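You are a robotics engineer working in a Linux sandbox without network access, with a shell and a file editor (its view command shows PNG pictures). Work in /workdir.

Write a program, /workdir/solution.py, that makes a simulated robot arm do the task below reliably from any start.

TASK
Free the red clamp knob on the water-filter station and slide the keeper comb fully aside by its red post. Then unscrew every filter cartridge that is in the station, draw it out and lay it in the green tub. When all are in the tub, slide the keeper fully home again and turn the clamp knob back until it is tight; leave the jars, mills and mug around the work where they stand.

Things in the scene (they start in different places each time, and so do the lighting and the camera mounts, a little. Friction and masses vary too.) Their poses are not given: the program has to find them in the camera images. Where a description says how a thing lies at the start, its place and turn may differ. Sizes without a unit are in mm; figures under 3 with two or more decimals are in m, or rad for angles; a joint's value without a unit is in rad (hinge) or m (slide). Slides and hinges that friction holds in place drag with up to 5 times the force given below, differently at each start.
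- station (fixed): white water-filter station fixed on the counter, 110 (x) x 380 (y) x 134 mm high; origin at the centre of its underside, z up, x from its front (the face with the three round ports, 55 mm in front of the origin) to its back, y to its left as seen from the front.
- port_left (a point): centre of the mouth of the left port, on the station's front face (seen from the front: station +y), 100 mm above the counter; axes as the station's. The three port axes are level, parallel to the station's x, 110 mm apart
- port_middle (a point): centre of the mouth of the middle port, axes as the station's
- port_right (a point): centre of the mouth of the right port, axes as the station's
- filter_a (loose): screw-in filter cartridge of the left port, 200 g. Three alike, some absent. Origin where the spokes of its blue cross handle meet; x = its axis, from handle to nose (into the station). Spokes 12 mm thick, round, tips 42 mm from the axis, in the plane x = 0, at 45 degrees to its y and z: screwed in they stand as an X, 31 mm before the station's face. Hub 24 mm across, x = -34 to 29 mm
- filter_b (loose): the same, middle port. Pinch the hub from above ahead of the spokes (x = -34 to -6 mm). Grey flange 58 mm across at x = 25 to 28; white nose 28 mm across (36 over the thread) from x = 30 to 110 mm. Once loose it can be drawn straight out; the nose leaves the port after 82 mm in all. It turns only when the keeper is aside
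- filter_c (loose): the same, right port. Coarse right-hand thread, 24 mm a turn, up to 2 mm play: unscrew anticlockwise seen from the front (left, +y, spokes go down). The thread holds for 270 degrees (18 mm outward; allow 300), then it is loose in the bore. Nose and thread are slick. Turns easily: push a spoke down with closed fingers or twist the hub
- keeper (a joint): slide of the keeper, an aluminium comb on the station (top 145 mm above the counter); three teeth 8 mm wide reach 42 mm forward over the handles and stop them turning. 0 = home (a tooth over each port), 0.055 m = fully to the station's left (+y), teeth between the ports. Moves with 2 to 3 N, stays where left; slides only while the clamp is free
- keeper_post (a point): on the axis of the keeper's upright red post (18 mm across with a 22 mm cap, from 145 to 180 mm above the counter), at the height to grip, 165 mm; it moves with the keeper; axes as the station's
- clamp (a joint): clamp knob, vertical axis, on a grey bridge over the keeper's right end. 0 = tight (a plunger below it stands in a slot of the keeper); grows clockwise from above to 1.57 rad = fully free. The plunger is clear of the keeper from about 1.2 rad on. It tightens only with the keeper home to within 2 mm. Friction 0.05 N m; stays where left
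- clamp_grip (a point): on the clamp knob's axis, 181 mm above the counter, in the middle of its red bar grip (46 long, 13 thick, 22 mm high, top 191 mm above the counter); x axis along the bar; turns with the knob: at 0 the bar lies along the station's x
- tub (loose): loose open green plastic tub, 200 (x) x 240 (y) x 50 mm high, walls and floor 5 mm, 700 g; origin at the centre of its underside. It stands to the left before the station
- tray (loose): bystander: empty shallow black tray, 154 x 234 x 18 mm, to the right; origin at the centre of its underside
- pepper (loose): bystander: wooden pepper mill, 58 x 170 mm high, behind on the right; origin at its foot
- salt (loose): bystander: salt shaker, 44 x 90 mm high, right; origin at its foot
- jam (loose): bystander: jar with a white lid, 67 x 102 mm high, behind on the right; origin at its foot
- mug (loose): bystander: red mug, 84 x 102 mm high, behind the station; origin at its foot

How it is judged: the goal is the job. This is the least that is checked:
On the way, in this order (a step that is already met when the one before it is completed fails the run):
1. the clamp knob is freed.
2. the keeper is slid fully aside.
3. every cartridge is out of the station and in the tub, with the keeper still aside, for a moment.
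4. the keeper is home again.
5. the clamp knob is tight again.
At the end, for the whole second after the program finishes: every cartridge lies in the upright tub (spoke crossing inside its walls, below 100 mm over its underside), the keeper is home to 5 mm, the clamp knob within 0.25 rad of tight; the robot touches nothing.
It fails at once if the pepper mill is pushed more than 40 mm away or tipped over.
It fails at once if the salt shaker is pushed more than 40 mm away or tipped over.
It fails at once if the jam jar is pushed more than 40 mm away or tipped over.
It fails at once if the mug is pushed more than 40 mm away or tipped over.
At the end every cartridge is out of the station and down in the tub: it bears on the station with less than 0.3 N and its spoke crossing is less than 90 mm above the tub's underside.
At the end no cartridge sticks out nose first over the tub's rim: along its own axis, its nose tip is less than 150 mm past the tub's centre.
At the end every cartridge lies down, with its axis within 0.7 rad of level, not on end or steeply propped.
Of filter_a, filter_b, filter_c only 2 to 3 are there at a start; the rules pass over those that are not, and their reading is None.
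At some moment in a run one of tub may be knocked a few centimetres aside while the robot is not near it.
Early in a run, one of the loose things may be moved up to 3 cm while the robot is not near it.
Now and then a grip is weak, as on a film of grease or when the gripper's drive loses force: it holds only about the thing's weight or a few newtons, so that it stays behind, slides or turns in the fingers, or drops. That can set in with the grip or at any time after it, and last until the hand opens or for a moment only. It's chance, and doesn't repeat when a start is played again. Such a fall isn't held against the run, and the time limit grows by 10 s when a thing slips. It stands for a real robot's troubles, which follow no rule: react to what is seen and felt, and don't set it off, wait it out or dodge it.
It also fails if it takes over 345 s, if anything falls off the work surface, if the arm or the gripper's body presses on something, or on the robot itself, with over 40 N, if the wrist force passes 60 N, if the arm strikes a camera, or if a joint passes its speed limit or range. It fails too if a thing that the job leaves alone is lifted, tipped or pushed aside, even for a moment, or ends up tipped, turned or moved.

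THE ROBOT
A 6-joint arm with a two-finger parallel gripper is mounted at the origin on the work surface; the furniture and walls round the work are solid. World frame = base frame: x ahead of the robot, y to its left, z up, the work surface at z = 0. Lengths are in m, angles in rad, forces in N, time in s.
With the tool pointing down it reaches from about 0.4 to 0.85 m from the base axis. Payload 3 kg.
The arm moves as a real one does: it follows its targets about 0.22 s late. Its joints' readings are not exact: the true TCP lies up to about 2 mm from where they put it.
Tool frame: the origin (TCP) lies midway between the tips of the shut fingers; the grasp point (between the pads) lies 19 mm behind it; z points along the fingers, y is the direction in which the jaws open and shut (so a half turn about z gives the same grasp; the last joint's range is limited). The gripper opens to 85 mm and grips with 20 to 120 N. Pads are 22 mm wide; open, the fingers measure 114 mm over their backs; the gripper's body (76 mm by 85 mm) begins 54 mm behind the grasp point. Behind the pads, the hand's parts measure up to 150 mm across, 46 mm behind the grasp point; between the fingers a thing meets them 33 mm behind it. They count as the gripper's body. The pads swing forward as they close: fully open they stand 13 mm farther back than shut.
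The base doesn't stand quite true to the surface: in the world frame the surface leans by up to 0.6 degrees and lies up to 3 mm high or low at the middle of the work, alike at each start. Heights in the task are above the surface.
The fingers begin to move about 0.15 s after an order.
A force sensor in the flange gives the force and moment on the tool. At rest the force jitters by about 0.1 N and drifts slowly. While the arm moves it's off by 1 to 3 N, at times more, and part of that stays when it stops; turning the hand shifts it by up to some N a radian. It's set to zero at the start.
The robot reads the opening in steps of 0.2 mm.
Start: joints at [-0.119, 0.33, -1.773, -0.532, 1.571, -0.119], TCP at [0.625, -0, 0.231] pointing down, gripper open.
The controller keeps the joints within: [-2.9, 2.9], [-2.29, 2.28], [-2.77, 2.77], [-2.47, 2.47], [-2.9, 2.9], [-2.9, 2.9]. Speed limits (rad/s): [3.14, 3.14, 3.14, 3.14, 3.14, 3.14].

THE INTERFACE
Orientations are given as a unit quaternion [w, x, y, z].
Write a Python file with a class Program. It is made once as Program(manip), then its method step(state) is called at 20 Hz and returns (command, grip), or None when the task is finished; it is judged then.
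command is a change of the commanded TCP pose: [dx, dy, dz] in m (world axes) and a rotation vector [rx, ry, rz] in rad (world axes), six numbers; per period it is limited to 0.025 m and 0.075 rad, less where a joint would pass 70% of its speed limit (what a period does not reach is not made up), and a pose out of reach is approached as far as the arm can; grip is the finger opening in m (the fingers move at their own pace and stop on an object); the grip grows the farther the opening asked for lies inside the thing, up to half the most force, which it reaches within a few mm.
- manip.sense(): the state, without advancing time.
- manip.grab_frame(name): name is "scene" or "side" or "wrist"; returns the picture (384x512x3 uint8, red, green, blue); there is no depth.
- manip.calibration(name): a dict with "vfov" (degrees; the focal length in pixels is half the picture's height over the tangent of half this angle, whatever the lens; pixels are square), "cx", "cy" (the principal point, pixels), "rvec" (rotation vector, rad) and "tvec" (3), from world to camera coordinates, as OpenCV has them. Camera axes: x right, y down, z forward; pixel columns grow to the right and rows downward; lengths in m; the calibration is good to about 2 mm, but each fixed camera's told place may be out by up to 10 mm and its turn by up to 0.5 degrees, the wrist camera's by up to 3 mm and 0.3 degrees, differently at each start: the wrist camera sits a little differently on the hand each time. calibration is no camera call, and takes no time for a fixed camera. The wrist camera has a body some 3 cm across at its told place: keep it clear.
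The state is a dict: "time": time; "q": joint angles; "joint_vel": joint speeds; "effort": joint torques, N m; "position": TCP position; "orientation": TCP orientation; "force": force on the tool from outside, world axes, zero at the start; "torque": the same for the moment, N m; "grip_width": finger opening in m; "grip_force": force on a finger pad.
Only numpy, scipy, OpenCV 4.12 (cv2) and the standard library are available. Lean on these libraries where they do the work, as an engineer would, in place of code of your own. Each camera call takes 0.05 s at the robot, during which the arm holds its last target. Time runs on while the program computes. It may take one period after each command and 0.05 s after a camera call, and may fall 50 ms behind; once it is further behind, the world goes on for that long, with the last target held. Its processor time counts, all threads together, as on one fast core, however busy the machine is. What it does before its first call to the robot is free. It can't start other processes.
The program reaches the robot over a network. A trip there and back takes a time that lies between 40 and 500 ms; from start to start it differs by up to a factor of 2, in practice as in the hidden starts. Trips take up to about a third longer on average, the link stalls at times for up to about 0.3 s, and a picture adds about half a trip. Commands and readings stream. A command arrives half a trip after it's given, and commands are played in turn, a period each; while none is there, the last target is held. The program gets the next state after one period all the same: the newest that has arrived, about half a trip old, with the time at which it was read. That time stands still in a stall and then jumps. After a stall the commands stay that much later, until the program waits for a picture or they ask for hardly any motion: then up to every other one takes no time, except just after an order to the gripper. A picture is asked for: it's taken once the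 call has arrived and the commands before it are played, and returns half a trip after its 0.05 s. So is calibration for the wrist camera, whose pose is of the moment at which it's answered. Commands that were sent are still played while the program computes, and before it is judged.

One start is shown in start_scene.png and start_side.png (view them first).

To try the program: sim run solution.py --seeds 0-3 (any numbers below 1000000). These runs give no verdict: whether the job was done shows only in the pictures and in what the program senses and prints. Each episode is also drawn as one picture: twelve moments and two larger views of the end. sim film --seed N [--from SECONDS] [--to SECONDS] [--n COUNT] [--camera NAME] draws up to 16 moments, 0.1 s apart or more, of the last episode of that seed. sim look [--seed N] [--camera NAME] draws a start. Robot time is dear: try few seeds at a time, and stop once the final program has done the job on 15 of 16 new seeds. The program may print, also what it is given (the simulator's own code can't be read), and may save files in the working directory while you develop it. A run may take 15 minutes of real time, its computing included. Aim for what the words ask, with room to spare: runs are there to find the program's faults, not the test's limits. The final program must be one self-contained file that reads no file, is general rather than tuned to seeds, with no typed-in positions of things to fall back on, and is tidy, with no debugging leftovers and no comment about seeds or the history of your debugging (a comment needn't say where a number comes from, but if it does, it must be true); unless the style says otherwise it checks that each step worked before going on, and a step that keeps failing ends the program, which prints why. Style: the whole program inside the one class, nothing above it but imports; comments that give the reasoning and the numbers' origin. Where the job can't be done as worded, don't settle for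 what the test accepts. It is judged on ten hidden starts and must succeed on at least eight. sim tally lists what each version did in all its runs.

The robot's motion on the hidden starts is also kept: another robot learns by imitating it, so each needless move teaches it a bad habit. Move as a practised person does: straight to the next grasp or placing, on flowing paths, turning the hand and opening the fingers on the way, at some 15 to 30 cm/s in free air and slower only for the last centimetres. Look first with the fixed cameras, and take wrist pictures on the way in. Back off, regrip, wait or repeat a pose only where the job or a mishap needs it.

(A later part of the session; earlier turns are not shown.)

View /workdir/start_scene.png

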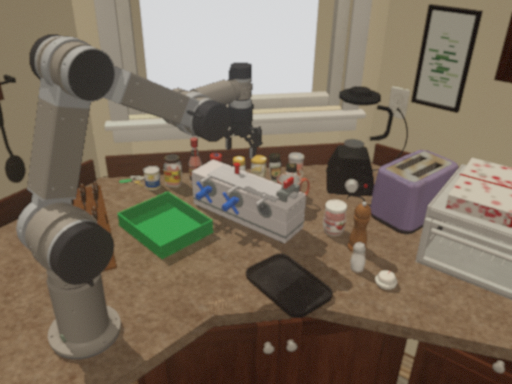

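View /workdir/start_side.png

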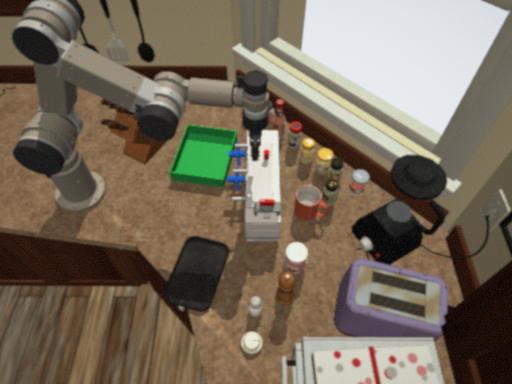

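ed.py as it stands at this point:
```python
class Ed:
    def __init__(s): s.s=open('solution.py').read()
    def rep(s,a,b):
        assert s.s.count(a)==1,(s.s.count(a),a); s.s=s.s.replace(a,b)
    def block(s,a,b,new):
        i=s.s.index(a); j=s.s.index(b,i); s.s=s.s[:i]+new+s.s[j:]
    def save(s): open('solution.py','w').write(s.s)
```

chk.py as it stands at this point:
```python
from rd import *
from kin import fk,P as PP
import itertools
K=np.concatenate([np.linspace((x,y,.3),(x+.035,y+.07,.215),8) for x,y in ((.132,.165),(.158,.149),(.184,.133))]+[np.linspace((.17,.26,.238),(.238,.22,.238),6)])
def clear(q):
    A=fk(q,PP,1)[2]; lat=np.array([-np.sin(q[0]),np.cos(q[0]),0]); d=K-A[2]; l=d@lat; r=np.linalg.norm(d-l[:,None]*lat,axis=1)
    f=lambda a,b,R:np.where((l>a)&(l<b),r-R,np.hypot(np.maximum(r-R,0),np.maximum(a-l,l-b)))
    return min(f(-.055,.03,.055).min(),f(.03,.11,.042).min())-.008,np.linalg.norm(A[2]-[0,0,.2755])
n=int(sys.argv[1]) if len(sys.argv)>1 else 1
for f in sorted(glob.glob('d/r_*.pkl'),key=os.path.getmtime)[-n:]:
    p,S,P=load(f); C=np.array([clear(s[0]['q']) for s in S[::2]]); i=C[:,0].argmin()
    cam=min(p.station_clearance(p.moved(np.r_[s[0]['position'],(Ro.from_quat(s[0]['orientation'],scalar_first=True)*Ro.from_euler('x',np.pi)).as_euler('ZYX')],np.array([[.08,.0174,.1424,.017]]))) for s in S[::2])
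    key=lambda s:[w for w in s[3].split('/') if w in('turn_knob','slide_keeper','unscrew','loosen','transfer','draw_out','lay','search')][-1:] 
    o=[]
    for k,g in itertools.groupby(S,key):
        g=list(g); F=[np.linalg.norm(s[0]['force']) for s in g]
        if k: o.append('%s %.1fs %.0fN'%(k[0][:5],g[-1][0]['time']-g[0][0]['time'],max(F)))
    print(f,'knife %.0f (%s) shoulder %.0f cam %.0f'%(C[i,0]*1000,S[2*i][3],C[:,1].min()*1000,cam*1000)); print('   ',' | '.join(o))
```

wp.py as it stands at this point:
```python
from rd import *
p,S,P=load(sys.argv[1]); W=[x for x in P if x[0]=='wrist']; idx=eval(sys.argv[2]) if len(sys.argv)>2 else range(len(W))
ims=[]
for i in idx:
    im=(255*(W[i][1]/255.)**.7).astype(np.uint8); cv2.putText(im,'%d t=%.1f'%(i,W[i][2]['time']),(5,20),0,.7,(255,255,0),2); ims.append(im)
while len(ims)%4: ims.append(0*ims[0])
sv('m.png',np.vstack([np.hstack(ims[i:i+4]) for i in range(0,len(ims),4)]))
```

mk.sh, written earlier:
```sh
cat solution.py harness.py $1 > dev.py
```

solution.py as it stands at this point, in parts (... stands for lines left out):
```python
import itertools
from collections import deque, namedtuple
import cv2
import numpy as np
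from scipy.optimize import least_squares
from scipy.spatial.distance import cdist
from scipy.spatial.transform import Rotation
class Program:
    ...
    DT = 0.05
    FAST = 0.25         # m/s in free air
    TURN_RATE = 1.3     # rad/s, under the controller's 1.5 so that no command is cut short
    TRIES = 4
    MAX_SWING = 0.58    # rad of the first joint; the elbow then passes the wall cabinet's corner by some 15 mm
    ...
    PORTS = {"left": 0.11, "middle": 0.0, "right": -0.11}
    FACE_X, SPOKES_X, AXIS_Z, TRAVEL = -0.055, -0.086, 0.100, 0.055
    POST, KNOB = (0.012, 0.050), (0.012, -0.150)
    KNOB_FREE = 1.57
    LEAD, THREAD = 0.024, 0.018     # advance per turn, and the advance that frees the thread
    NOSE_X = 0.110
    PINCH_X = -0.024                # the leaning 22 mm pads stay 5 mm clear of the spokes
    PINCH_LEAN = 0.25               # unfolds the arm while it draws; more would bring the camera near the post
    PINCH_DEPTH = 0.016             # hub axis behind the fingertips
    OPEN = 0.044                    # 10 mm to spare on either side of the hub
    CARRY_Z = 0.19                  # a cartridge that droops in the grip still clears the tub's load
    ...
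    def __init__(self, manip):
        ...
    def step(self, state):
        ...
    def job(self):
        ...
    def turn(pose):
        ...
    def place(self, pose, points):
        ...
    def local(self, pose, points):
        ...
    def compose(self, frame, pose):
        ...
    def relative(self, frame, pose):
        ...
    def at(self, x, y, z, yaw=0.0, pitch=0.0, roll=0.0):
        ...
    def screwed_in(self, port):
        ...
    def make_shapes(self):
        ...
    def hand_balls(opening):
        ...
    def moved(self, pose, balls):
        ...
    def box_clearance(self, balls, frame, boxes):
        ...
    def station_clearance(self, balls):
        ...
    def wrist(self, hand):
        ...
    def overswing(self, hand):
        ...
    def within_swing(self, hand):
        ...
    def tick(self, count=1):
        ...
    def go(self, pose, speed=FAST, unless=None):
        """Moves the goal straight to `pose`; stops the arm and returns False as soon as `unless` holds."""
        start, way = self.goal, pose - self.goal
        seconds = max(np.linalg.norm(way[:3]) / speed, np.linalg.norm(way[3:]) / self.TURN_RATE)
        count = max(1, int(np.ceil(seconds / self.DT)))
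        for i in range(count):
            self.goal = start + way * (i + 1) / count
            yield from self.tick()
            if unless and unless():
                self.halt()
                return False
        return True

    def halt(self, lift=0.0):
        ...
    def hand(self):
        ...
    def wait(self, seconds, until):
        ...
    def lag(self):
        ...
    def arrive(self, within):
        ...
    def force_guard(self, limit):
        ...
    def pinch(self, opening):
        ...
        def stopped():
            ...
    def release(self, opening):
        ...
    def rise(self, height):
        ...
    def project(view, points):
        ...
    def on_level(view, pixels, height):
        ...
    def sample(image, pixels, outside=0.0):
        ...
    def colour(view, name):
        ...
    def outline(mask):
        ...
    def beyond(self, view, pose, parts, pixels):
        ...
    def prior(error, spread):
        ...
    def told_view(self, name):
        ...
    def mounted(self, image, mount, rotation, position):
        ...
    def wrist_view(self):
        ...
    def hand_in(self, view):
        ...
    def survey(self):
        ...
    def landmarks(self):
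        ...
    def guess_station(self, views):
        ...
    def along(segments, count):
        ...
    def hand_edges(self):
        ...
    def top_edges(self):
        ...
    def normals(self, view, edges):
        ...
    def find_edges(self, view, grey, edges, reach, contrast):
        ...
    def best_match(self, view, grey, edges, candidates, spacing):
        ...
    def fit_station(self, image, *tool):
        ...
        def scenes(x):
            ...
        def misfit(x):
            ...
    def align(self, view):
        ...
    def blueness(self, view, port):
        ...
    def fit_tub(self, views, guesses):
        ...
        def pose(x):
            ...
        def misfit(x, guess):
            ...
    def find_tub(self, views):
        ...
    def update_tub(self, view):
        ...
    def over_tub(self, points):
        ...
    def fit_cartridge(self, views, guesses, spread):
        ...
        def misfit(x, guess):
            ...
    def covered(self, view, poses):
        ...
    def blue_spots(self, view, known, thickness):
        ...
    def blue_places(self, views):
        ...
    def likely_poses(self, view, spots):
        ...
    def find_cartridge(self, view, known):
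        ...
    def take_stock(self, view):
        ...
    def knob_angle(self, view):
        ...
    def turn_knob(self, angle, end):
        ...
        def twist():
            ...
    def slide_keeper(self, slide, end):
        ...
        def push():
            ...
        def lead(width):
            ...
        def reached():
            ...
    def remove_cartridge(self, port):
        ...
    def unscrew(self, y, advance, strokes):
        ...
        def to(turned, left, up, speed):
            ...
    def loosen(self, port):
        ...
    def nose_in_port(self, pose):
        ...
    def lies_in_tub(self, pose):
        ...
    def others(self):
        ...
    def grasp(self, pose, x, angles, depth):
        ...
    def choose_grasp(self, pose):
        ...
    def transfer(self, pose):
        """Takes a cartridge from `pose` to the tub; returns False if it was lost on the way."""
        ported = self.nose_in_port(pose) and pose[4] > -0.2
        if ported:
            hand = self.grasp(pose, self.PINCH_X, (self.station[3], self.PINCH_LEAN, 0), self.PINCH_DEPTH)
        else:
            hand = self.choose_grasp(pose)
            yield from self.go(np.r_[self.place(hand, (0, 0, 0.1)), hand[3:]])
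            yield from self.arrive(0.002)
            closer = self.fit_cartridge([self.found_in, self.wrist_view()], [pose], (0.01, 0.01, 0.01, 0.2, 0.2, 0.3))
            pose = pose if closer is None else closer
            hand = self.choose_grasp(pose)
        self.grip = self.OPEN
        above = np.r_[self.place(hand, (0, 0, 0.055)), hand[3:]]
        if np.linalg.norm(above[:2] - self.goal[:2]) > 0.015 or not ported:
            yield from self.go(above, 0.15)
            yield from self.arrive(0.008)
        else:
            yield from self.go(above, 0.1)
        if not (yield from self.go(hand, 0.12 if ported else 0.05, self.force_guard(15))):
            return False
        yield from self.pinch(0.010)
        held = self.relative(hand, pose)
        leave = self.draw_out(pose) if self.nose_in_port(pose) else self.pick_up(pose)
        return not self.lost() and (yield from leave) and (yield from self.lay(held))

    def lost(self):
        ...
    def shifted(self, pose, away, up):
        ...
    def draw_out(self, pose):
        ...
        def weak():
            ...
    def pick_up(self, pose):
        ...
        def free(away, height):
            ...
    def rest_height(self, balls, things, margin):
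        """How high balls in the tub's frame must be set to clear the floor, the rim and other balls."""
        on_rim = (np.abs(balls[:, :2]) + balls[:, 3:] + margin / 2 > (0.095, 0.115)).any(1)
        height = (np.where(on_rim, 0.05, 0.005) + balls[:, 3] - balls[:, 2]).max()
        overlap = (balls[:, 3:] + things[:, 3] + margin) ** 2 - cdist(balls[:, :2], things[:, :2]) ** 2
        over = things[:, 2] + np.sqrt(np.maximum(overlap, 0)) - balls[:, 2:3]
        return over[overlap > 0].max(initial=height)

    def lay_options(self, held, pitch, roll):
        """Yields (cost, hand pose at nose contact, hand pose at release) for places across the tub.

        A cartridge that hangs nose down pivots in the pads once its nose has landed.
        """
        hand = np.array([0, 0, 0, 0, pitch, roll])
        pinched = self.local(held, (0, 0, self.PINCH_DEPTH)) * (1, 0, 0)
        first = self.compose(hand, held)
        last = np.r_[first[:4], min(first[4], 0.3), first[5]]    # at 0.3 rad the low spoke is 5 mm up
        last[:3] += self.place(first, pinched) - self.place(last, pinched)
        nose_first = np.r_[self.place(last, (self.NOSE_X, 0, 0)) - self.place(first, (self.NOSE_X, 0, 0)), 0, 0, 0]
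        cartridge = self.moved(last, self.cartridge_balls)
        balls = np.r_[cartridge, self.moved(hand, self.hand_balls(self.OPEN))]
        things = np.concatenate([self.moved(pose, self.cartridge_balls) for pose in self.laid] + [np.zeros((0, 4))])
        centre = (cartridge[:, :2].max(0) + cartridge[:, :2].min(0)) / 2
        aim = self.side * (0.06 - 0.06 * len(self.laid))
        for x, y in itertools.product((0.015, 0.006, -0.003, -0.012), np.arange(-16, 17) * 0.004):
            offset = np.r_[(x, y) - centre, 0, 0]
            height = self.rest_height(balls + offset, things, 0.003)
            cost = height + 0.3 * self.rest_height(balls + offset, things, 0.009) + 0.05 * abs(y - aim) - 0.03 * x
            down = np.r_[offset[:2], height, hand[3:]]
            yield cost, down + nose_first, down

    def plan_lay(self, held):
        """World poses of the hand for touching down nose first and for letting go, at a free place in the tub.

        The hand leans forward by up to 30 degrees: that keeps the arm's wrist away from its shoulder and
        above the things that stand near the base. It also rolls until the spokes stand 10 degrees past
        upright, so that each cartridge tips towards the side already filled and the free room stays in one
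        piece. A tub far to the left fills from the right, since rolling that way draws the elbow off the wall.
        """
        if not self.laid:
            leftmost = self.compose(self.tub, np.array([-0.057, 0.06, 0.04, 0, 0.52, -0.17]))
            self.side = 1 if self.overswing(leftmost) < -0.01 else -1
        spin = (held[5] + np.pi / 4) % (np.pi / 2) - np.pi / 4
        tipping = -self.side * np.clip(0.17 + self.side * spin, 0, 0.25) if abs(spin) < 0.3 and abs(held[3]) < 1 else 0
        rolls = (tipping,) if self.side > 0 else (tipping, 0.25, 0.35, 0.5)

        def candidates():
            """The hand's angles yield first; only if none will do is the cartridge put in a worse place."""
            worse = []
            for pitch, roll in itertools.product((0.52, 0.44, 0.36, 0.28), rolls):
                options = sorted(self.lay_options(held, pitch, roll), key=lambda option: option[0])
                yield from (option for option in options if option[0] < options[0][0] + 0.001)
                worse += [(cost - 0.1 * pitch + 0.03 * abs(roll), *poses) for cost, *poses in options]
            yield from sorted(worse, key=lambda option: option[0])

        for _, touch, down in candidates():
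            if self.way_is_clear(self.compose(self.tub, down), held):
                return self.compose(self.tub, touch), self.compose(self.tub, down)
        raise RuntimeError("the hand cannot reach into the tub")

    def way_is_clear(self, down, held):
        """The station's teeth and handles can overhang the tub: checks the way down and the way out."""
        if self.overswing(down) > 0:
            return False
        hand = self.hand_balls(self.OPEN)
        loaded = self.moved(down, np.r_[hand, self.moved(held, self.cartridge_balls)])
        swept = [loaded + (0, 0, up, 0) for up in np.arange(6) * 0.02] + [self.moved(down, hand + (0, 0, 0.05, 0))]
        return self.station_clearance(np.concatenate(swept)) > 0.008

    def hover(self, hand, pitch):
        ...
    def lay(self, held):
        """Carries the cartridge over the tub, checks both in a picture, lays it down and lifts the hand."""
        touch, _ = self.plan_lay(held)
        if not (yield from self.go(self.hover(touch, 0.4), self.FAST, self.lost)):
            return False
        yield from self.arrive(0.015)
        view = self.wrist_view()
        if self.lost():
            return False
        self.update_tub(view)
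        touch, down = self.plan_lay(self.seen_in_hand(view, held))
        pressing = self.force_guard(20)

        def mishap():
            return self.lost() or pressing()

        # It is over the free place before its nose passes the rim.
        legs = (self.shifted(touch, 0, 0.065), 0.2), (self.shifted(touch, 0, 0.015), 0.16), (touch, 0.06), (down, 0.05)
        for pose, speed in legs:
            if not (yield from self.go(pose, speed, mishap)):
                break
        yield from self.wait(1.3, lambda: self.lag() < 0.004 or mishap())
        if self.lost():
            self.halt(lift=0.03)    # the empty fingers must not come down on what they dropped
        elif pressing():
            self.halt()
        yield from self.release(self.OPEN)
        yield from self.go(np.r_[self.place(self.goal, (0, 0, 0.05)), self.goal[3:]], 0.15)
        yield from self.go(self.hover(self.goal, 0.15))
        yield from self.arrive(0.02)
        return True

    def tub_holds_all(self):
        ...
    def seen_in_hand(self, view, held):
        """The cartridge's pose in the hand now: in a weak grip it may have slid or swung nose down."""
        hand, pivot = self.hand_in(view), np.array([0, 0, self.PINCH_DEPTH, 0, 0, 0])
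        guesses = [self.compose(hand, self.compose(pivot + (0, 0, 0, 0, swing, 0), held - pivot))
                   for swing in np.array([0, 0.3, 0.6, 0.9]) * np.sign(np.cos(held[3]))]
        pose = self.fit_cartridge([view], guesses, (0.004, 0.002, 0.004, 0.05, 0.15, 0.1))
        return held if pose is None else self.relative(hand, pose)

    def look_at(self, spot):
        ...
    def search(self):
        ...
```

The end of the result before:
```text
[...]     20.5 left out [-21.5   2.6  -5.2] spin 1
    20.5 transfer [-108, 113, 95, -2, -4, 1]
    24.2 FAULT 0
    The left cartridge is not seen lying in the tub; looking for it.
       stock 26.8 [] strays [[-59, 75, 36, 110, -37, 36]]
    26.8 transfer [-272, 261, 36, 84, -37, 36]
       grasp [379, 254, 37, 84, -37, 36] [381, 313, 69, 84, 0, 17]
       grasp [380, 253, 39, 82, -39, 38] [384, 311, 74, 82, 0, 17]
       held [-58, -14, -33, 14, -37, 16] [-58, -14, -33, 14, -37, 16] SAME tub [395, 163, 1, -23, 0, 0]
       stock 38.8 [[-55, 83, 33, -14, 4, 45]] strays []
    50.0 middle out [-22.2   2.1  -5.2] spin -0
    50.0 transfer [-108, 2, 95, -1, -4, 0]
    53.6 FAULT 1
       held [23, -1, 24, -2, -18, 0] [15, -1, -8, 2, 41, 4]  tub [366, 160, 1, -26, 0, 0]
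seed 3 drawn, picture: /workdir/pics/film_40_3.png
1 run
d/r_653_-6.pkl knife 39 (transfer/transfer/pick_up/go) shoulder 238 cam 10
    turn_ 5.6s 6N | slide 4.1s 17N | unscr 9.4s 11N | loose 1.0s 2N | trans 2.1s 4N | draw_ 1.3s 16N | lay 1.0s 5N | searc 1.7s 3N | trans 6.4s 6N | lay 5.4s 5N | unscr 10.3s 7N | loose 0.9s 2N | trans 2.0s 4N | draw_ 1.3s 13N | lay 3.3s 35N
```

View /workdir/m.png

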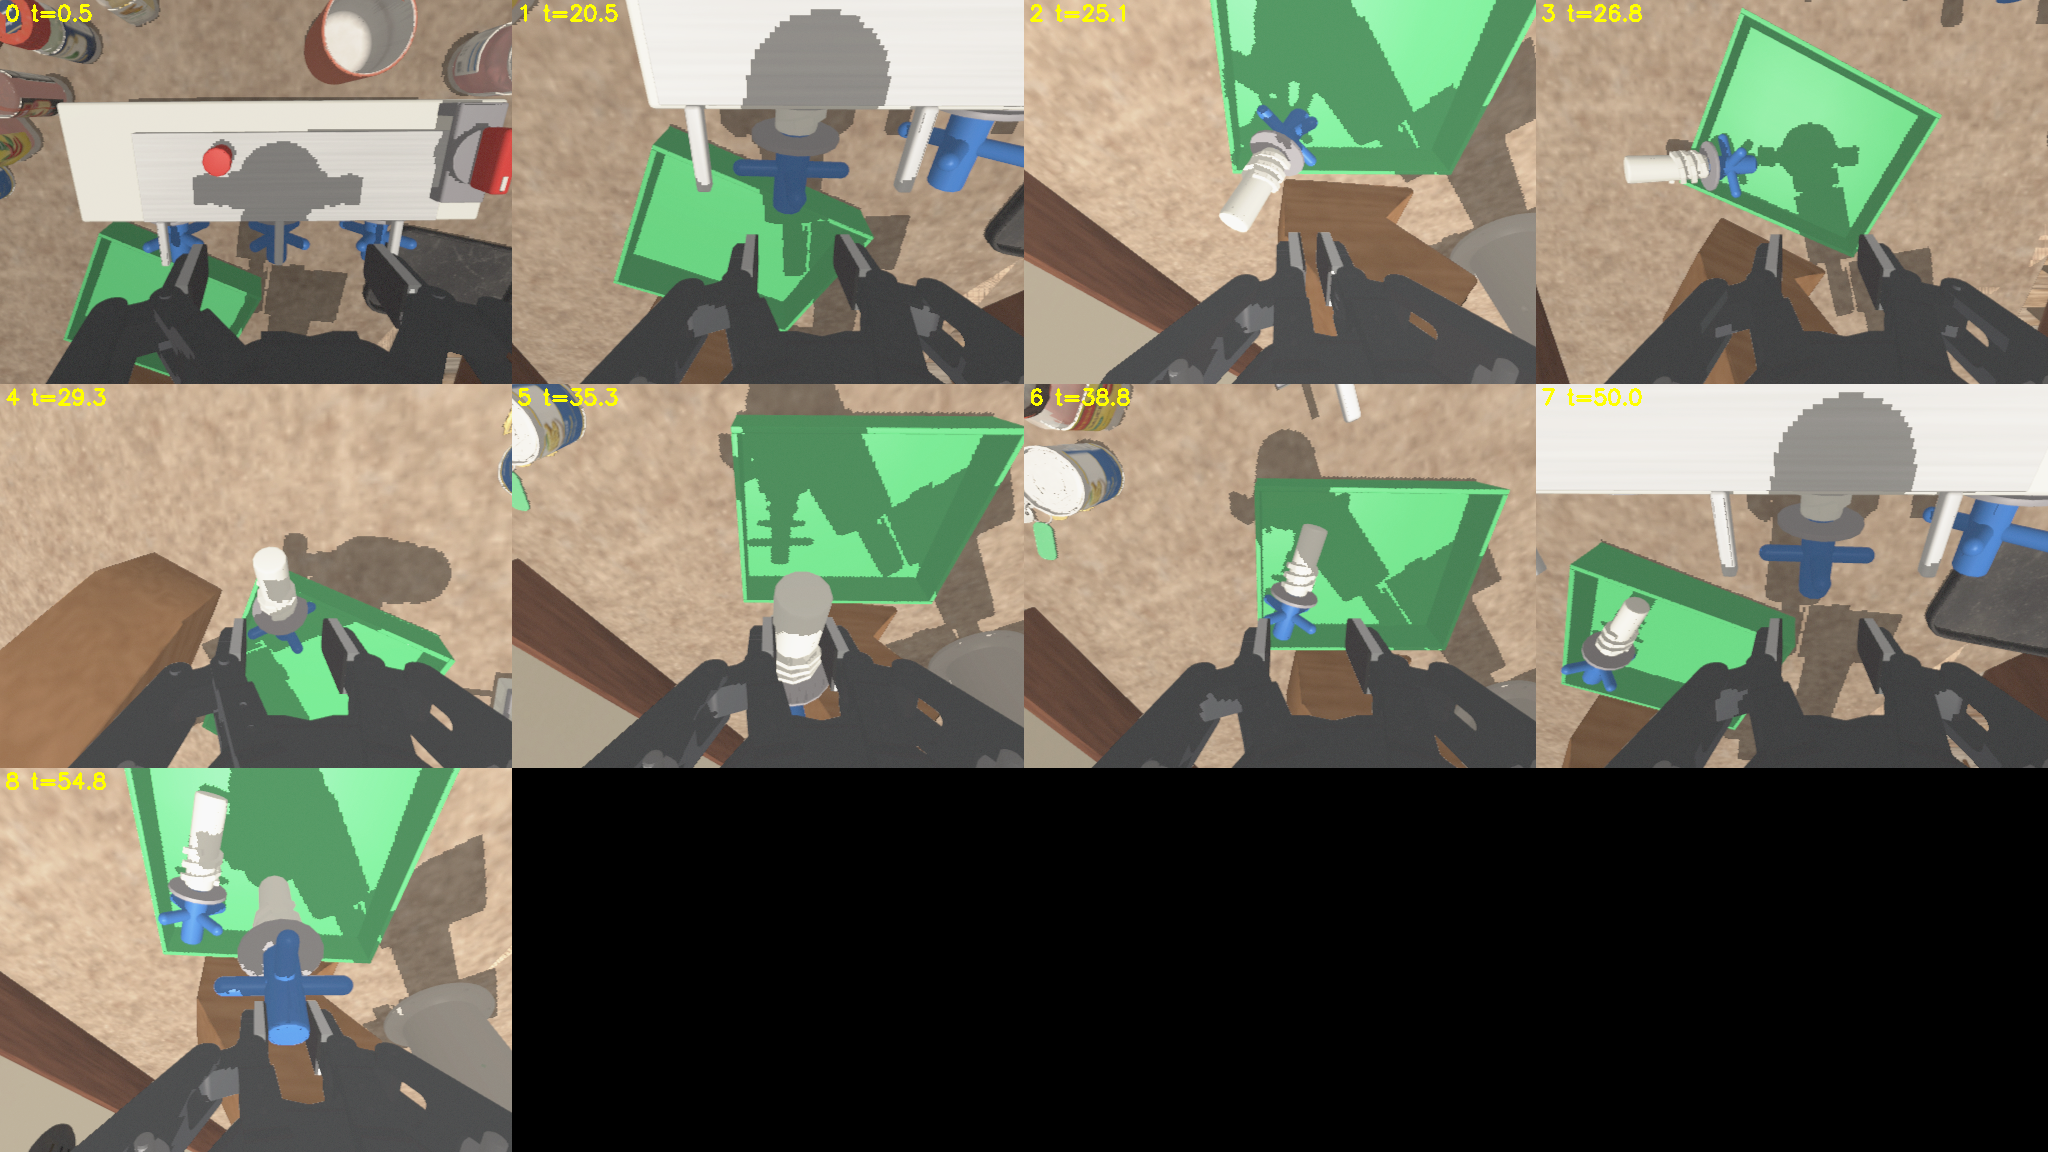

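```bash
cd /workdir && python3 - <<'E'
from ed import Ed
e=Ed()
e.block("    def lay_options","        cartridge = self.moved(last","""    def swung(self, held, angle):
        \"\"\"A cartridge's pose in the hand after it has pivoted between the pads.\"\"\"
        pivot = np.r_[self.place(held, self.local(held, (0, 0, self.PINCH_DEPTH)) * (1, 0, 0)), 0, 0, 0]
        return self.compose(pivot + (0, 0, 0, 0, angle, 0), held - pivot)

    @staticmethod
    def droop(held, pitch):
        \"\"\"How far a cartridge must pivot to lie down; at 0.3 rad its nose and its low spoke land together.\"\"\"
        return max(held[4] + pitch - 0.3, 0) if np.cos(held[3]) > 0 else 0

    def lay_options(self, held, pitch, roll):
        \"\"\"Yields a cost and the hand's pose at release, tub frame, for places across the tub.\"\"\"
        hand, droop = np.array([0, 0, 0, 0, pitch, roll]), self.droop(held, pitch)
        last = self.compose(hand, self.swung(held, -droop))
""")
e.rep("""        for x, y in itertools.product((0.015, 0.006, -0.003, -0.012), np""","""        for x, y in itertools.product((0.015, 0.006, -0.003, -0.012) if droop < 0.15 else (-0.003, -0.012), np""")
e.rep("""            down = np.r_[offset[:2], height, hand[3:]]
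            yield cost, down + nose_first, down
""","""            yield cost, np.r_[offset[:2], height, hand[3:]]
""")
e.rep("World poses of the hand for touching down nose first and for letting go, at a free place in the tub.","The hand's poses from touching down to letting go, at a free place in the tub.")
e.rep("""*poses) for cost, *poses in options]""","""down) for cost, down in options]""")
e.block("        for _, touch, down in candidates():","    def way_is_clear",'''        for _, down in candidates():
            path = self.landing(self.compose(self.tub, down), held)
            if self.way_is_clear(path[0], path[-1], held):
                return path
        raise RuntimeError("the hand cannot reach into the tub")

    def landing(self, down, held):
        """The way to the release pose for a cartridge that a slip has left hanging nose down.

        Set straight down it would jam. So the hand comes in more upright, lands the nose and draws back
        in an arc, trailing the nose by 12 mm, while the hub pivots in the pads.
        """
        droop = self.droop(held, down[4])
        if droop < 0.15:
            return [down]

        def nose(hand, share):
            return self.place(self.compose(hand, self.swung(held, -share * droop)), (self.NOSE_X, 0, 0))

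        path = []
        for share in np.linspace(0, 1, 5):
            hand = down - (0, 0, 0, 0, (1 - share) * min(droop, down[4] - 0.15), 0)
            ahead = 0.012 * (1 - share) * np.array([np.cos(down[3]), np.sin(down[3]), 1])
            path.append(hand + np.r_[nose(down, 1) + ahead - nose(hand, share), 0, 0, 0])
        return path

''')
e.block("    def way_is_clear","    def hover",'''    def way_is_clear(self, touch, down, held):
        """The station's teeth and handles can overhang the tub: checks the way down and the way out."""
        if self.overswing(down) > 0:
            return False
        hand = self.hand_balls(self.OPEN)
        loaded = self.moved(touch, np.r_[hand, self.moved(held, self.cartridge_balls)])
        swept = [loaded + (0, 0, up, 0) for up in np.arange(6) * 0.02]
        swept += [self.moved(down, hand + (0, 0, out, 0)) for out in (0, 0.025, 0.05)]
        return self.station_clearance(np.concatenate(swept)) > 0.008

''')
e.rep("        touch, _ = self.plan_lay(held)\n","")
e.rep("self.hover(touch, 0.4)","self.hover(self.plan_lay(held)[-1], 0.4)")
e.rep("touch, down = self.plan_lay(self.seen_in_hand(view, held))","path = self.plan_lay(self.seen_in_hand(view, held))")
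e.rep("""        legs = (self.shifted(touch, 0, 0.065), 0.2), (self.shifted(touch, 0, 0.015), 0.16), (touch, 0.06), (down, 0.05)
        for pose, speed in legs:""","""        legs = [(self.shifted(path[0], 0, 0.065), 0.2), (self.shifted(path[0], 0, 0.015), 0.16)]
        for pose, speed in legs + [(pose, 0.06) for pose in path]:""")
e.block("        hand, pivot = self.hand_in(view)","        pose = self.fit_cartridge([view], guesses, (0.004, 0.002","""        hand, swings = self.hand_in(view), np.arange(5) * 0.27 * np.sign(np.cos(held[3]))
        guesses = [self.compose(hand, self.swung(held, swing)) for swing in swings]
""")
e.rep("""            return False
        yield from self.arrive(0.015)
""","""            return False
        yield from self.arrive(0.015)
""")
e.save()
E
echo "[(1,1,'lay',0.3,.0238,.5),(2,1,'lay',2.35,.027,.2),(3,1,'lay',0.1,.027,.3)]" > faults.txt; sh mk.sh inj.py; sim run dev.py --seeds 3; python3 chk.py 1; python3 wp.py d/r_653_-6.pkl
```

View /workdir/m.png

```text
seed 3: ran (93.19 s, 2.24 s of it while the program computed)
  peaks (forces smoothed over 0.04 s; joint_speed as a share of its limit): {'wrist_N': 52.0, 'joint_speed': 0.42}
  printed:
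    /workdir/d/r_653_-6.pkl [653, -6, 1, 0, 0, 0] [400, 159, 1, -26, 0, 0] ['left', 'middle', 'right']
    20.4 left out [-21.4   2.2  -5. ] spin 0
    20.4 transfer [-107, 112, 95, -2, -4, 1]
    24.1 FAULT 0
       held [23, -1, 24, -2, -19, 1] [5, 0, -14, 6, 88, 5]  tub [402, 158, 1, -26, 0, 0]
       stock 30.3 [[18, 55, 31, -150, 5, 45]] strays []
    41.8 middle out [-22.1   2.   -5.2] spin -0
    41.8 transfer [-108, 2, 95, -1, -5, 0]
       held [23, -1, 24, -2, -19, 0] [23, -1, 24, -1, -18, 1]  tub [377, 157, 1, -27, 0, 0]
    47.8 FAULT 1
       stock 49.9 [[-29, -41, 32, 0, 5, 45], [20, 55, 34, -154, 5, 46]] strays []
    61.8 right out [-22.3   2.5  -5.1] spin -1
    61.8 transfer [-108, -108, 95, -1, -6, -1]
    65.1 FAULT 2
    The right cartridge is not seen lying in the tub; looking for it.
    67.5 transfer [-176, -70, 30, -44, 5, 45]
       grasp [478, -77, 31, -43, 5, 45] [462, -62, 20, -43, 0, 0]
       grasp [478, -77, 31, -43, 5, 45] [462, -62, 20, -43, 0, 0]
       held [22, 0, 11, 0, 5, 45] [23, 0, 12, 1, 5, 44]  tub [378, 156, 1, -27, 0, 0]
       stock 78.9 [[23, 42, 34, 164, 5, 45], [-14, 2, 42, -59, -4, 48]] strays []
    The right cartridge is not seen lying in the tub; looking for it.
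       stock 80.8 [[22, 36, 37, 151, 3, 43], [-15, -3, 42, -66, 13, 52]] strays []
    It left the hand over the tub and is nowhere outside, so the others must hide it.
    Done: 3 cartridges in the tub, keeper home, clamp tight.
seed 3 drawn, picture: /workdir/pics/film_41_3.png
1 run
d/r_653_-6.pkl knife 15 (transfer/transfer/lay/go) shoulder 177 cam 12
    turn_ 5.6s 6N | slide 4.1s 17N | unscr 9.3s 12N | loose 1.0s 2N | trans 2.1s 2N | draw_ 1.3s 15N | lay 6.2s 54N | unscr 10.4s 7N | loose 1.0s 4N | trans 2.1s 3N | draw_ 1.3s 13N | lay 4.5s 52N | unscr 10.8s 6N | loose 0.8s 2N | trans 2.1s 4N | draw_ 1.3s 15N | lay 0.7s 5N | searc 1.4s 2N | trans 6.3s 4N | lay 5.0s 11N | searc 1.8s 2N | slide 5.1s 19N | turn_ 5.5s 5N
```

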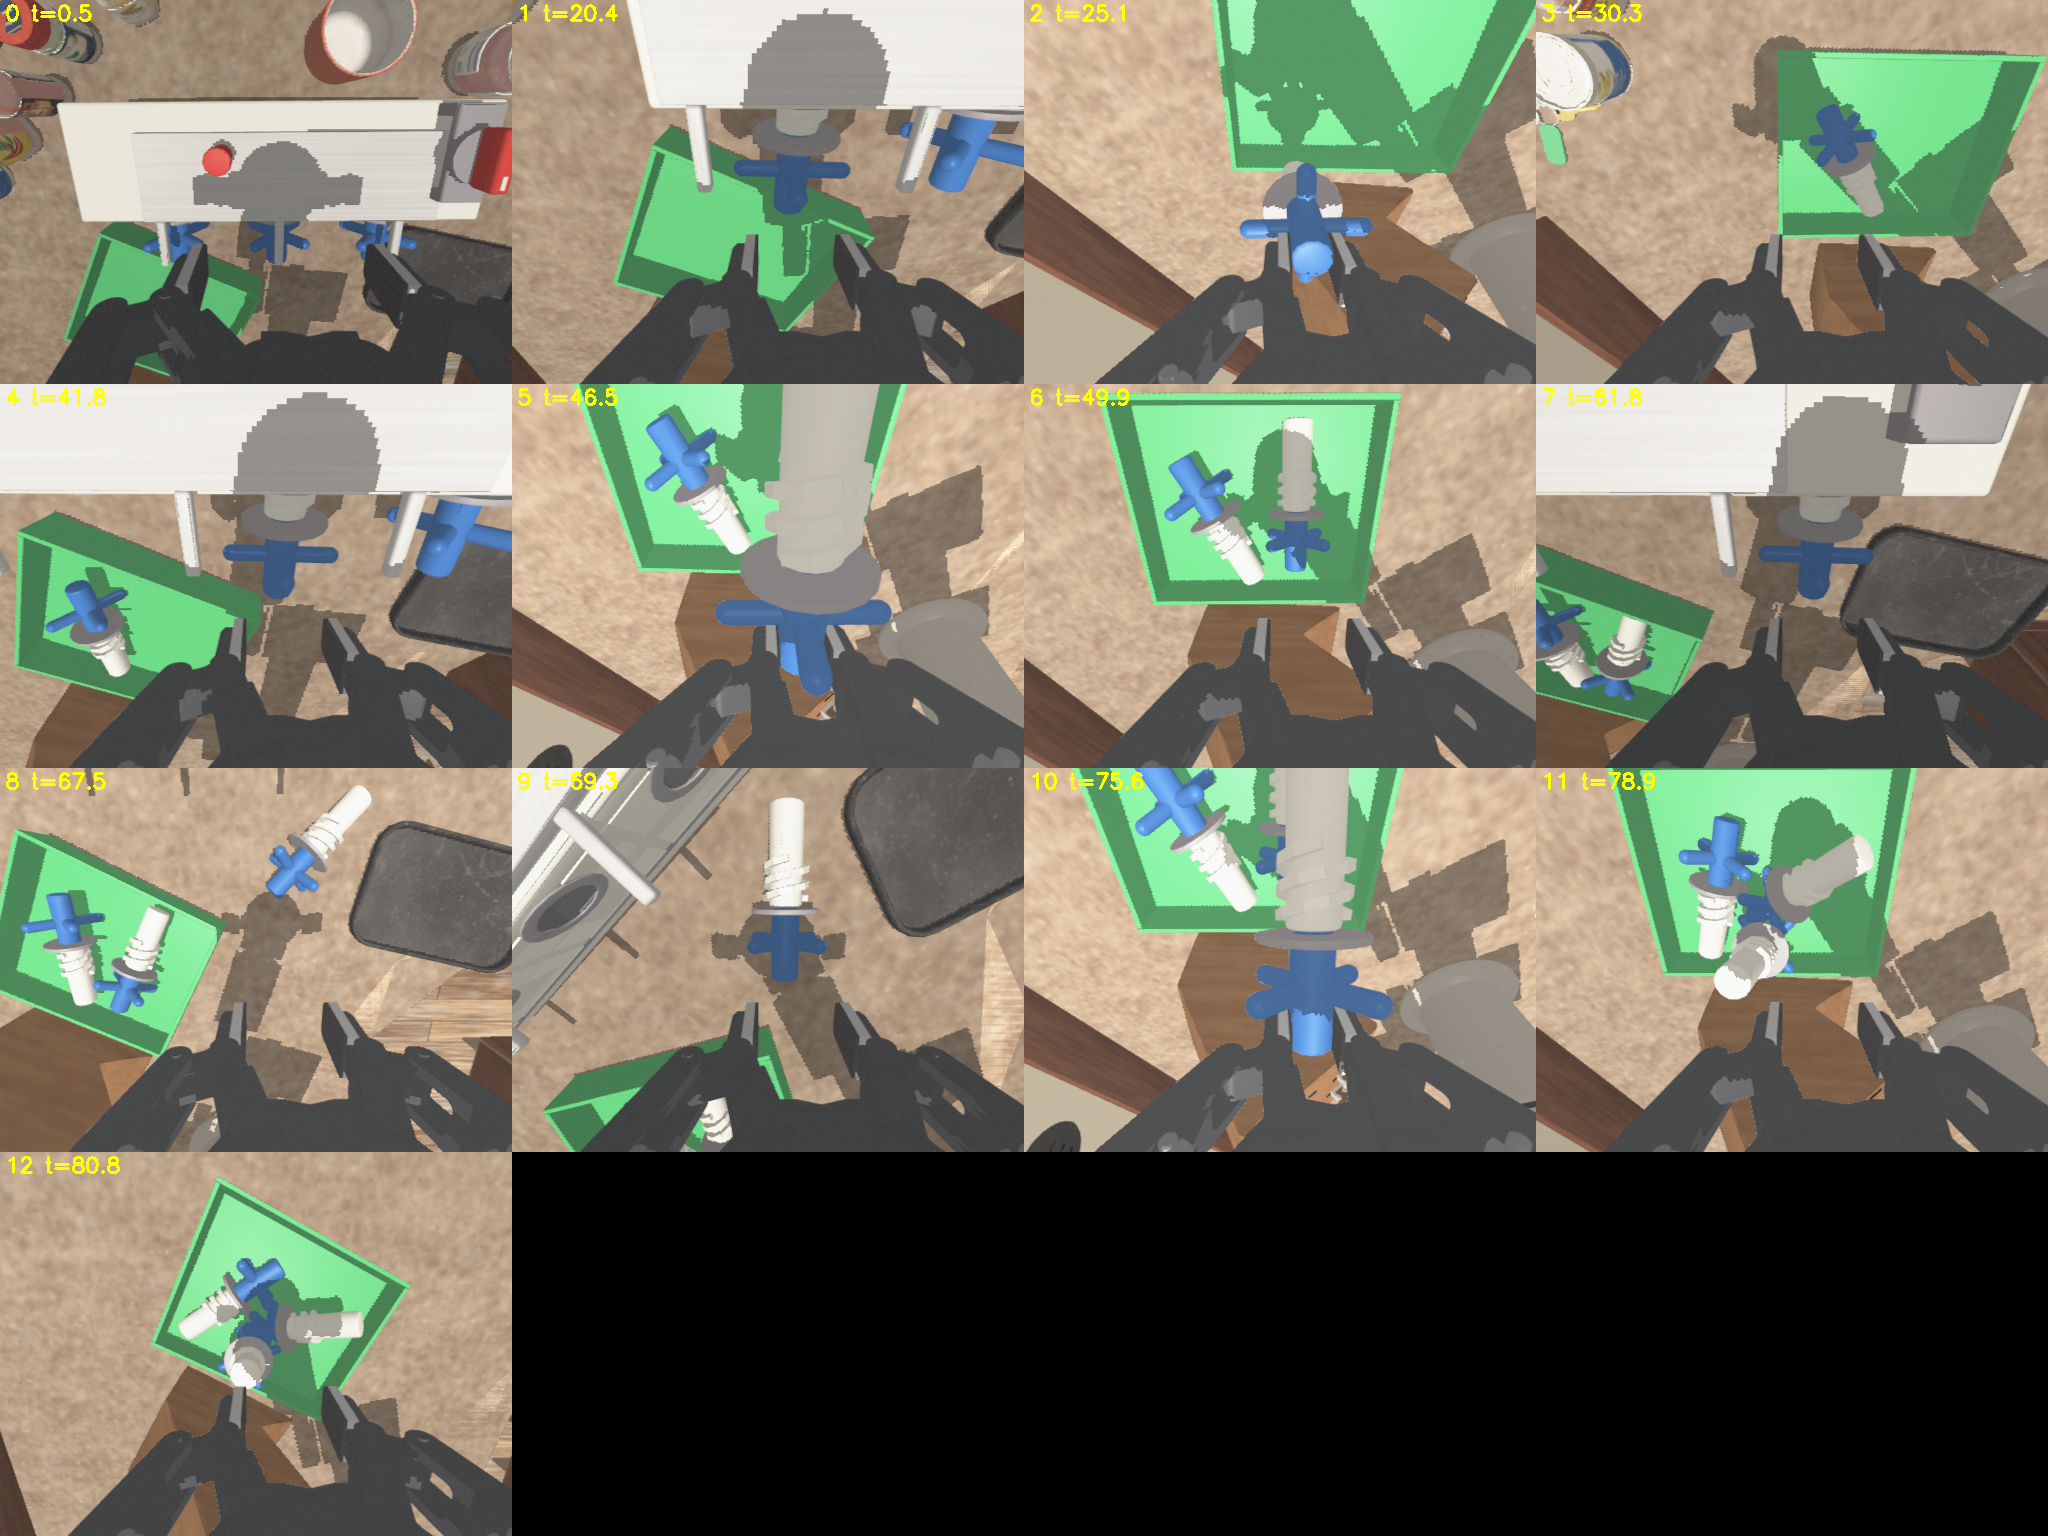

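```bash
cd /workdir && cp d/r_653_-6.pkl d/keep4.pkl; sim film --seed 3 --from 76.6 --to 78.6 --n 16 --camera wrist; python3 rd.py 25.1 29.5 3 d/keep4.pkl;  python3 rd.py 47.6 48.9 1 d/keep4.pkl
```

View /workdir/pics/part_7_3.png

```text
picture: /workdir/pics/part_7_3.png
 25.35 p [-274.5  240.8  189.7] c [-263.8  239.   191.3] F [ 0.4 -1.  -3.3] T [-0.21 -0.4  -0.  ] w 22.0/10 gf 59 transfer/transfer/lay/go
 25.50 p [-274.6  241.   189.8] c [-238.3  234.3  195.8] F [ 0.1 -1.1 -3.4] T [-0.21 -0.41  0.  ] w 22.0/10 gf 59 transfer/transfer/lay/go
 25.65 p [-265.3  240.   192.9] c [-211.   229.3  200.6] F [-0.9 -0.6 -2.7] T [-0.2  -0.32  0.01] w 22.0/10 gf 59 transfer/transfer/lay/go
 25.80 p [-244.8  236.5  196.9] c [-183.7  224.3  205.4] F [ 0.2 -0.3 -2.1] T [-0.14 -0.35 -0.01] w 22.0/10 gf 59 transfer/transfer/lay/go
 25.95 p [-219.9  231.9  201.3] c [-156.4  219.2  210.2] F [ 0.4 -1.5 -4.6] T [-0.05 -0.36  0.  ] w 22.0/10 gf 59 transfer/transfer/lay/go
 26.10 p [-194.1  227.2  205.9] c [-134.3  215.2  210. ] F [ 0.2  1.2 -4.4] T [ 0.01 -0.32 -0.01] w 22.0/10 gf 59 transfer/transfer/lay/go
 26.25 p [-167.7  222.3  210.5] c [-129.1  214.2  193.6] F [ 0.8 -0.6 -2.6] T [ 0.08 -0.3  -0.01] w 22.0/10 gf 59 transfer/transfer/lay/go
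 26.39 p [-146.2  218.4  211.2] c [-129.1  214.3  173.1] F [ 2.5 -1.  -2.7] T [ 0.13 -0.36  0.  ] w 22.0/10 gf 59 transfer/transfer/lay/go
 26.56 p [-135.3  215.2  197.8] c [-129.1  214.3  160.2] F [-1.1 -1.  -3. ] T [ 0.16 -0.26 -0.  ] w 22.0/10 gf 59 transfer/transfer/lay/go
 26.70 p [-127.5  215.7  185.7] c [-129.6  214.5  153. ] F [ 0.  -0.6 -2.2] T [ 0.17 -0.29  0.01] w 22.0/10 gf 59 transfer/transfer/lay/go
 26.84 p [-126.8  215.4  171.3] c [-134.7  216.6  149.6] F [-0.6  0.  -2. ] T [ 0.33  0.09 -0.09] w 22.0/10 gf 59 transfer/transfer/lay/go
 27.00 p [-128.7  215.2  159.2] c [-142.8  219.8  148.8] F [-0.1 -0.6 -3.1] T [ 0.3  -0.01 -0.07] w 22.0/10 gf 59 transfer/transfer/lay/go
 27.15 p [-132.4  215.4  153.3] c [-151.   223.2  148.1] F [ 0.7 -1.1 -3. ] T [ 0.18 -0.3   0.  ] w 22.0/10 gf 59 transfer/transfer/lay/go
 27.30 p [-138.8  218.   148.4] c [-159.2  226.5  147.4] F [-0.4 -0.3 -3.7] T [ 0.19 -0.28 -0.01] w 22.0/10 gf 59 transfer/transfer/lay/go
 27.45 p [-146.3  221.7  147.1] c [-167.4  229.8  146.6] F [ 0.4 -0.2 -3.7] T [ 0.18 -0.3  -0.  ] w 22.0/10 gf 59 transfer/transfer/lay/go
 27.59 p [-154.5  224.9  147.4] c [-175.6  233.1  145.7] F [ 1.1 -1.2 -4.2] T [ 0.17 -0.33  0.  ] w 22.0/10 gf 59 transfer/transfer/lay/go
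 27.76 p [-163.9  228.6  147.2] c [-183.7  235.7  143.4] F [ 0.  -1.5 -3. ] T [ 0.16 -0.33 -0.  ] w 22.0/10 gf 59 transfer/transfer/lay/go
 27.89 p [-171.3  231.5  146.5] c [-191.7  237.8  140.1] F [ 0.7 -0.7 -3.5] T [ 0.15 -0.35 -0.  ] w 22.0/10 gf 59 transfer/transfer/lay/go
 28.05 p [-179.9  234.5  144.7] c [-199.7  240.   136.8] F [-0.  -0.6 -3. ] T [ 0.14 -0.36  0.  ] w 22.0/10 gf 59 transfer/transfer/lay/go
 28.19 p [-187.6  236.7  142. ] c [-207.8  242.1  133.5] F [ 1.  -1.5 -3.3] T [ 0.13 -0.39  0.  ] w 22.0/10 gf 59 transfer/transfer/lay/go
 28.36 p [-196.6  239.1  138.5] c [-215.8  244.2  130.2] F [ 0.  -0.6 -2.5] T [ 0.13 -0.41  0.  ] w 22.0/10 gf 59 transfer/transfer/lay/go
 28.50 p [-204.2  241.2  135.4] c [-223.7  246.3  126.7] F [ 0.8 -0.4 -3.1] T [ 0.11 -0.43  0.  ] w 22.0/10 gf 59 transfer/transfer/lay/go
 28.66 p [-212.6  243.4  131.9] c [-231.   247.6  122. ] F [ 0.2 -1.  -3.3] T [ 0.11 -0.44  0.01] w 22.0/10 gf 59 transfer/transfer/lay/go
 28.81 p [-220.4  245.5  128.6] c [-237.9  248.5  116.5] F [ 1.6 -0.8  5.7] T [-0.2  -0.04  0.06] w 22.0/10 gf 60 transfer/transfer/lay/go
 28.95 p [-225.4  246.7  126.9] c [-228.5  247.1  123.9] F [ 8.1 -2.4 37. ] T [-1.27  1.5   0.31] w 22.0/44 gf 63 transfer/transfer/lay/release
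 29.10 p [-230.1  247.7  124.5] c [-227.9  247.2  125.2] F [ 4.5 -4.8 34.6] T [-2.23  2.67  0.63] w 22.0/44 gf 64 transfer/transfer/lay/go
 29.25 p [-234.8  247.8  123.1] c [-222.4  248.1  137. ] F [-0.7 -0.3 -1.7] T [ 0.04 -0.27 -0.01] w 33.9/44 gf 0 transfer/transfer/lay/go
 29.41 p [-231.2  249.3  126.5] c [-213.6  249.5  156.1] F [ 0.5 -0.8 -0.5] T [ 0.05 -0.3  -0.01] w 43.9/44 gf 0 transfer/transfer/lay/go
 47.63 p [-342.1  148.6  105.8] c [-344.8  147.9   54.2] F [-0.4 -2.1 -3.4] T [-0.06 -0.48 -0.  ] w 22.1/10 gf 60 transfer/transfer/lay/go
 47.67 p [-342.8  148.6  100.6] c [-344.8  147.9   49.7] F [-0.3 -0.9 -3.3] T [-0.05 -0.49  0.  ] w 22.1/10 gf 60 transfer/transfer/lay/go
 47.73 p [-343.7  148.7   90.5] c [-344.8  147.9   46. ] F [-0.3 -0.2 -3.2] T [-0.05 -0.5  -0.  ] w 22.1/10 gf 60 transfer/transfer/lay/go
 47.77 p [-344.1  148.7   84.4] c [-344.8  147.9   42.9] F [ 0.2 -0.8 -3.9] T [-0.05 -0.5  -0.  ] w 22.1/10 gf 60 transfer/transfer/lay/wait
 47.83 p [-344.5  148.7   76.2] c [-344.8  147.9   40.4] F [ 0.4 -0.5 -2.5] T [-0.04 -0.52  0.  ] w 22.1/10 gf 60 transfer/transfer/lay/wait
 47.89 p [-344.8  148.7   68.7] c [-344.8  147.9   38.6] F [ 0.5 -0.4 -3.7] T [-0.04 -0.52  0.  ] w 22.1/10 gf 60 transfer/transfer/lay/wait
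 47.92 p [-344.9  148.7   65.7] c [-344.8  147.9   37.4] F [ 0.8 -0.4 -3.2] T [-0.05 -0.52 -0.  ] w 22.1/10 gf 60 transfer/transfer/lay/wait
 47.98 p [-345.1  148.7   58.5] c [-344.8  147.9   36.9] F [ 0.1 -0.7 -4.8] T [-0.04 -0.52  0.01] w 22.1/10 gf 60 transfer/transfer/lay/wait
 48.03 p [-345.2  148.7   54. ] c [-344.8  147.9   36.8] F [-0.1 -0.7 -3.6] T [-0.05 -0.53  0.01] w 22.1/10 gf 60 transfer/transfer/lay/wait
 48.08 p [-345.3  148.7   50.1] c [-344.8  147.9   36.8] F [-0.3 -0.6 -3.5] T [-0.04 -0.52 -0.  ] w 22.1/10 gf 60 transfer/transfer/lay/wait
 48.13 p [-345.3  148.7   46.9] c [-344.8  147.9   36.8] F [-0.5 -0.1 -0.9] T [-0.05 -0.37 -0.01] w 26.6/10 gf 0 transfer/transfer/lay/wait
 48.18 p [-345.   148.6   44.4] c [-344.8  147.9   36.8] F [ 0.6 -0.2 -1.1] T [-0.05 -0.38  0.01] w 27.0/10 gf 0 transfer/transfer/lay/wait
 48.23 p [-344.8  148.5   42.3] c [-344.8  147.9   36.8] F [ 0.9  0.9 -0.1] T [ 0.19 -0.3  -0.11] w 27.0/10 gf 1 transfer/transfer/lay/wait
 48.29 p [-344.8  148.5   40.6] c [-344.8  147.9   36.8] F [ 0.4  0.1 -0.8] T [ 0.   -0.38 -0.03] w 27.0/44 gf 0 transfer/transfer/lay/release
 48.34 p [-344.5  148.4   39.7] c [-344.8  147.9   36.8] F [-4.8  0.3 17.3] T [-0.21  2.17 -0.05] w 22.3/44 gf 58 transfer/transfer/lay/release
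 48.39 p [-344.2  148.2   39.3] c [-344.8  147.9   36.8] F [-9.2 -1.3 32.8] T [-0.52  4.37  0.1 ] w 22.3/44 gf 55 transfer/transfer/lay/release
 48.44 p [-344.2  148.2   39. ] c [-344.7  147.9   37.1] F [-12.1  -2.3  41.4] T [-0.7   5.73  0.14] w 22.3/44 gf 56 transfer/transfer/lay/go
 48.49 p [-344.1  148.2   38.8] c [-344.1  147.9   38. ] F [-14.3  -2.3  47.1] T [-0.74  6.64  0.13] w 22.3/44 gf 56 transfer/transfer/lay/go
 48.53 p [-344.1  148.2   38.7] c [-342.7  147.7   40.3] F [-16.   -2.3  49.8] T [-0.74  7.13  0.11] w 22.3/44 gf 56 transfer/transfer/lay/go
 48.59 p [-344.4  148.2   38.2] c [-340.4  147.4   44.1] F [ 0.8  1.  -1. ] T [ 0.14 -0.51 -0.12] w 28.2/44 gf 0 transfer/transfer/lay/go
 48.63 p [-344.7  148.1   37.9] c [-337.2  147.    49.2] F [-0.  -0.4 -0.7] T [-0.   -0.38 -0.01] w 34.3/44 gf 0 transfer/transfer/lay/go
 48.69 p [-344.7  148.1   37.8] c [-333.7  146.6   55.1] F [ 0.3 -0.4 -0.2] T [-0.03 -0.36 -0.02] w 42.7/44 gf 0 transfer/transfer/lay/go
 48.74 p [-344.8  148.1   37.8] c [-330.   146.2   61.2] F [-0.3 -0.5 -0.1] T [-0.01 -0.31 -0.03] w 43.9/44 gf 0 transfer/transfer/lay/go
 48.79 p [-344.9  148.1   37.8] c [-326.4  145.7   67.5] F [0.9 1.  1.3] T [ 0.15 -0.31 -0.07] w 43.9/44 gf 0 transfer/transfer/lay/go
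 48.83 p [-345.9  147.8   37.9] c [-323.3  145.4   74.6] F [-0.2 -0.6 -1.8] T [-0.02 -0.33 -0.01] w 43.9/44 gf 0 transfer/transfer/lay/go
 48.89 p [-344.9  147.7   40.5] c [-320.9  145.1   82.9] F [-0.7  0.1 -1.6] T [-0.03 -0.35 -0.01] w 43.9/44 gf 0 transfer/transfer/lay/go
```

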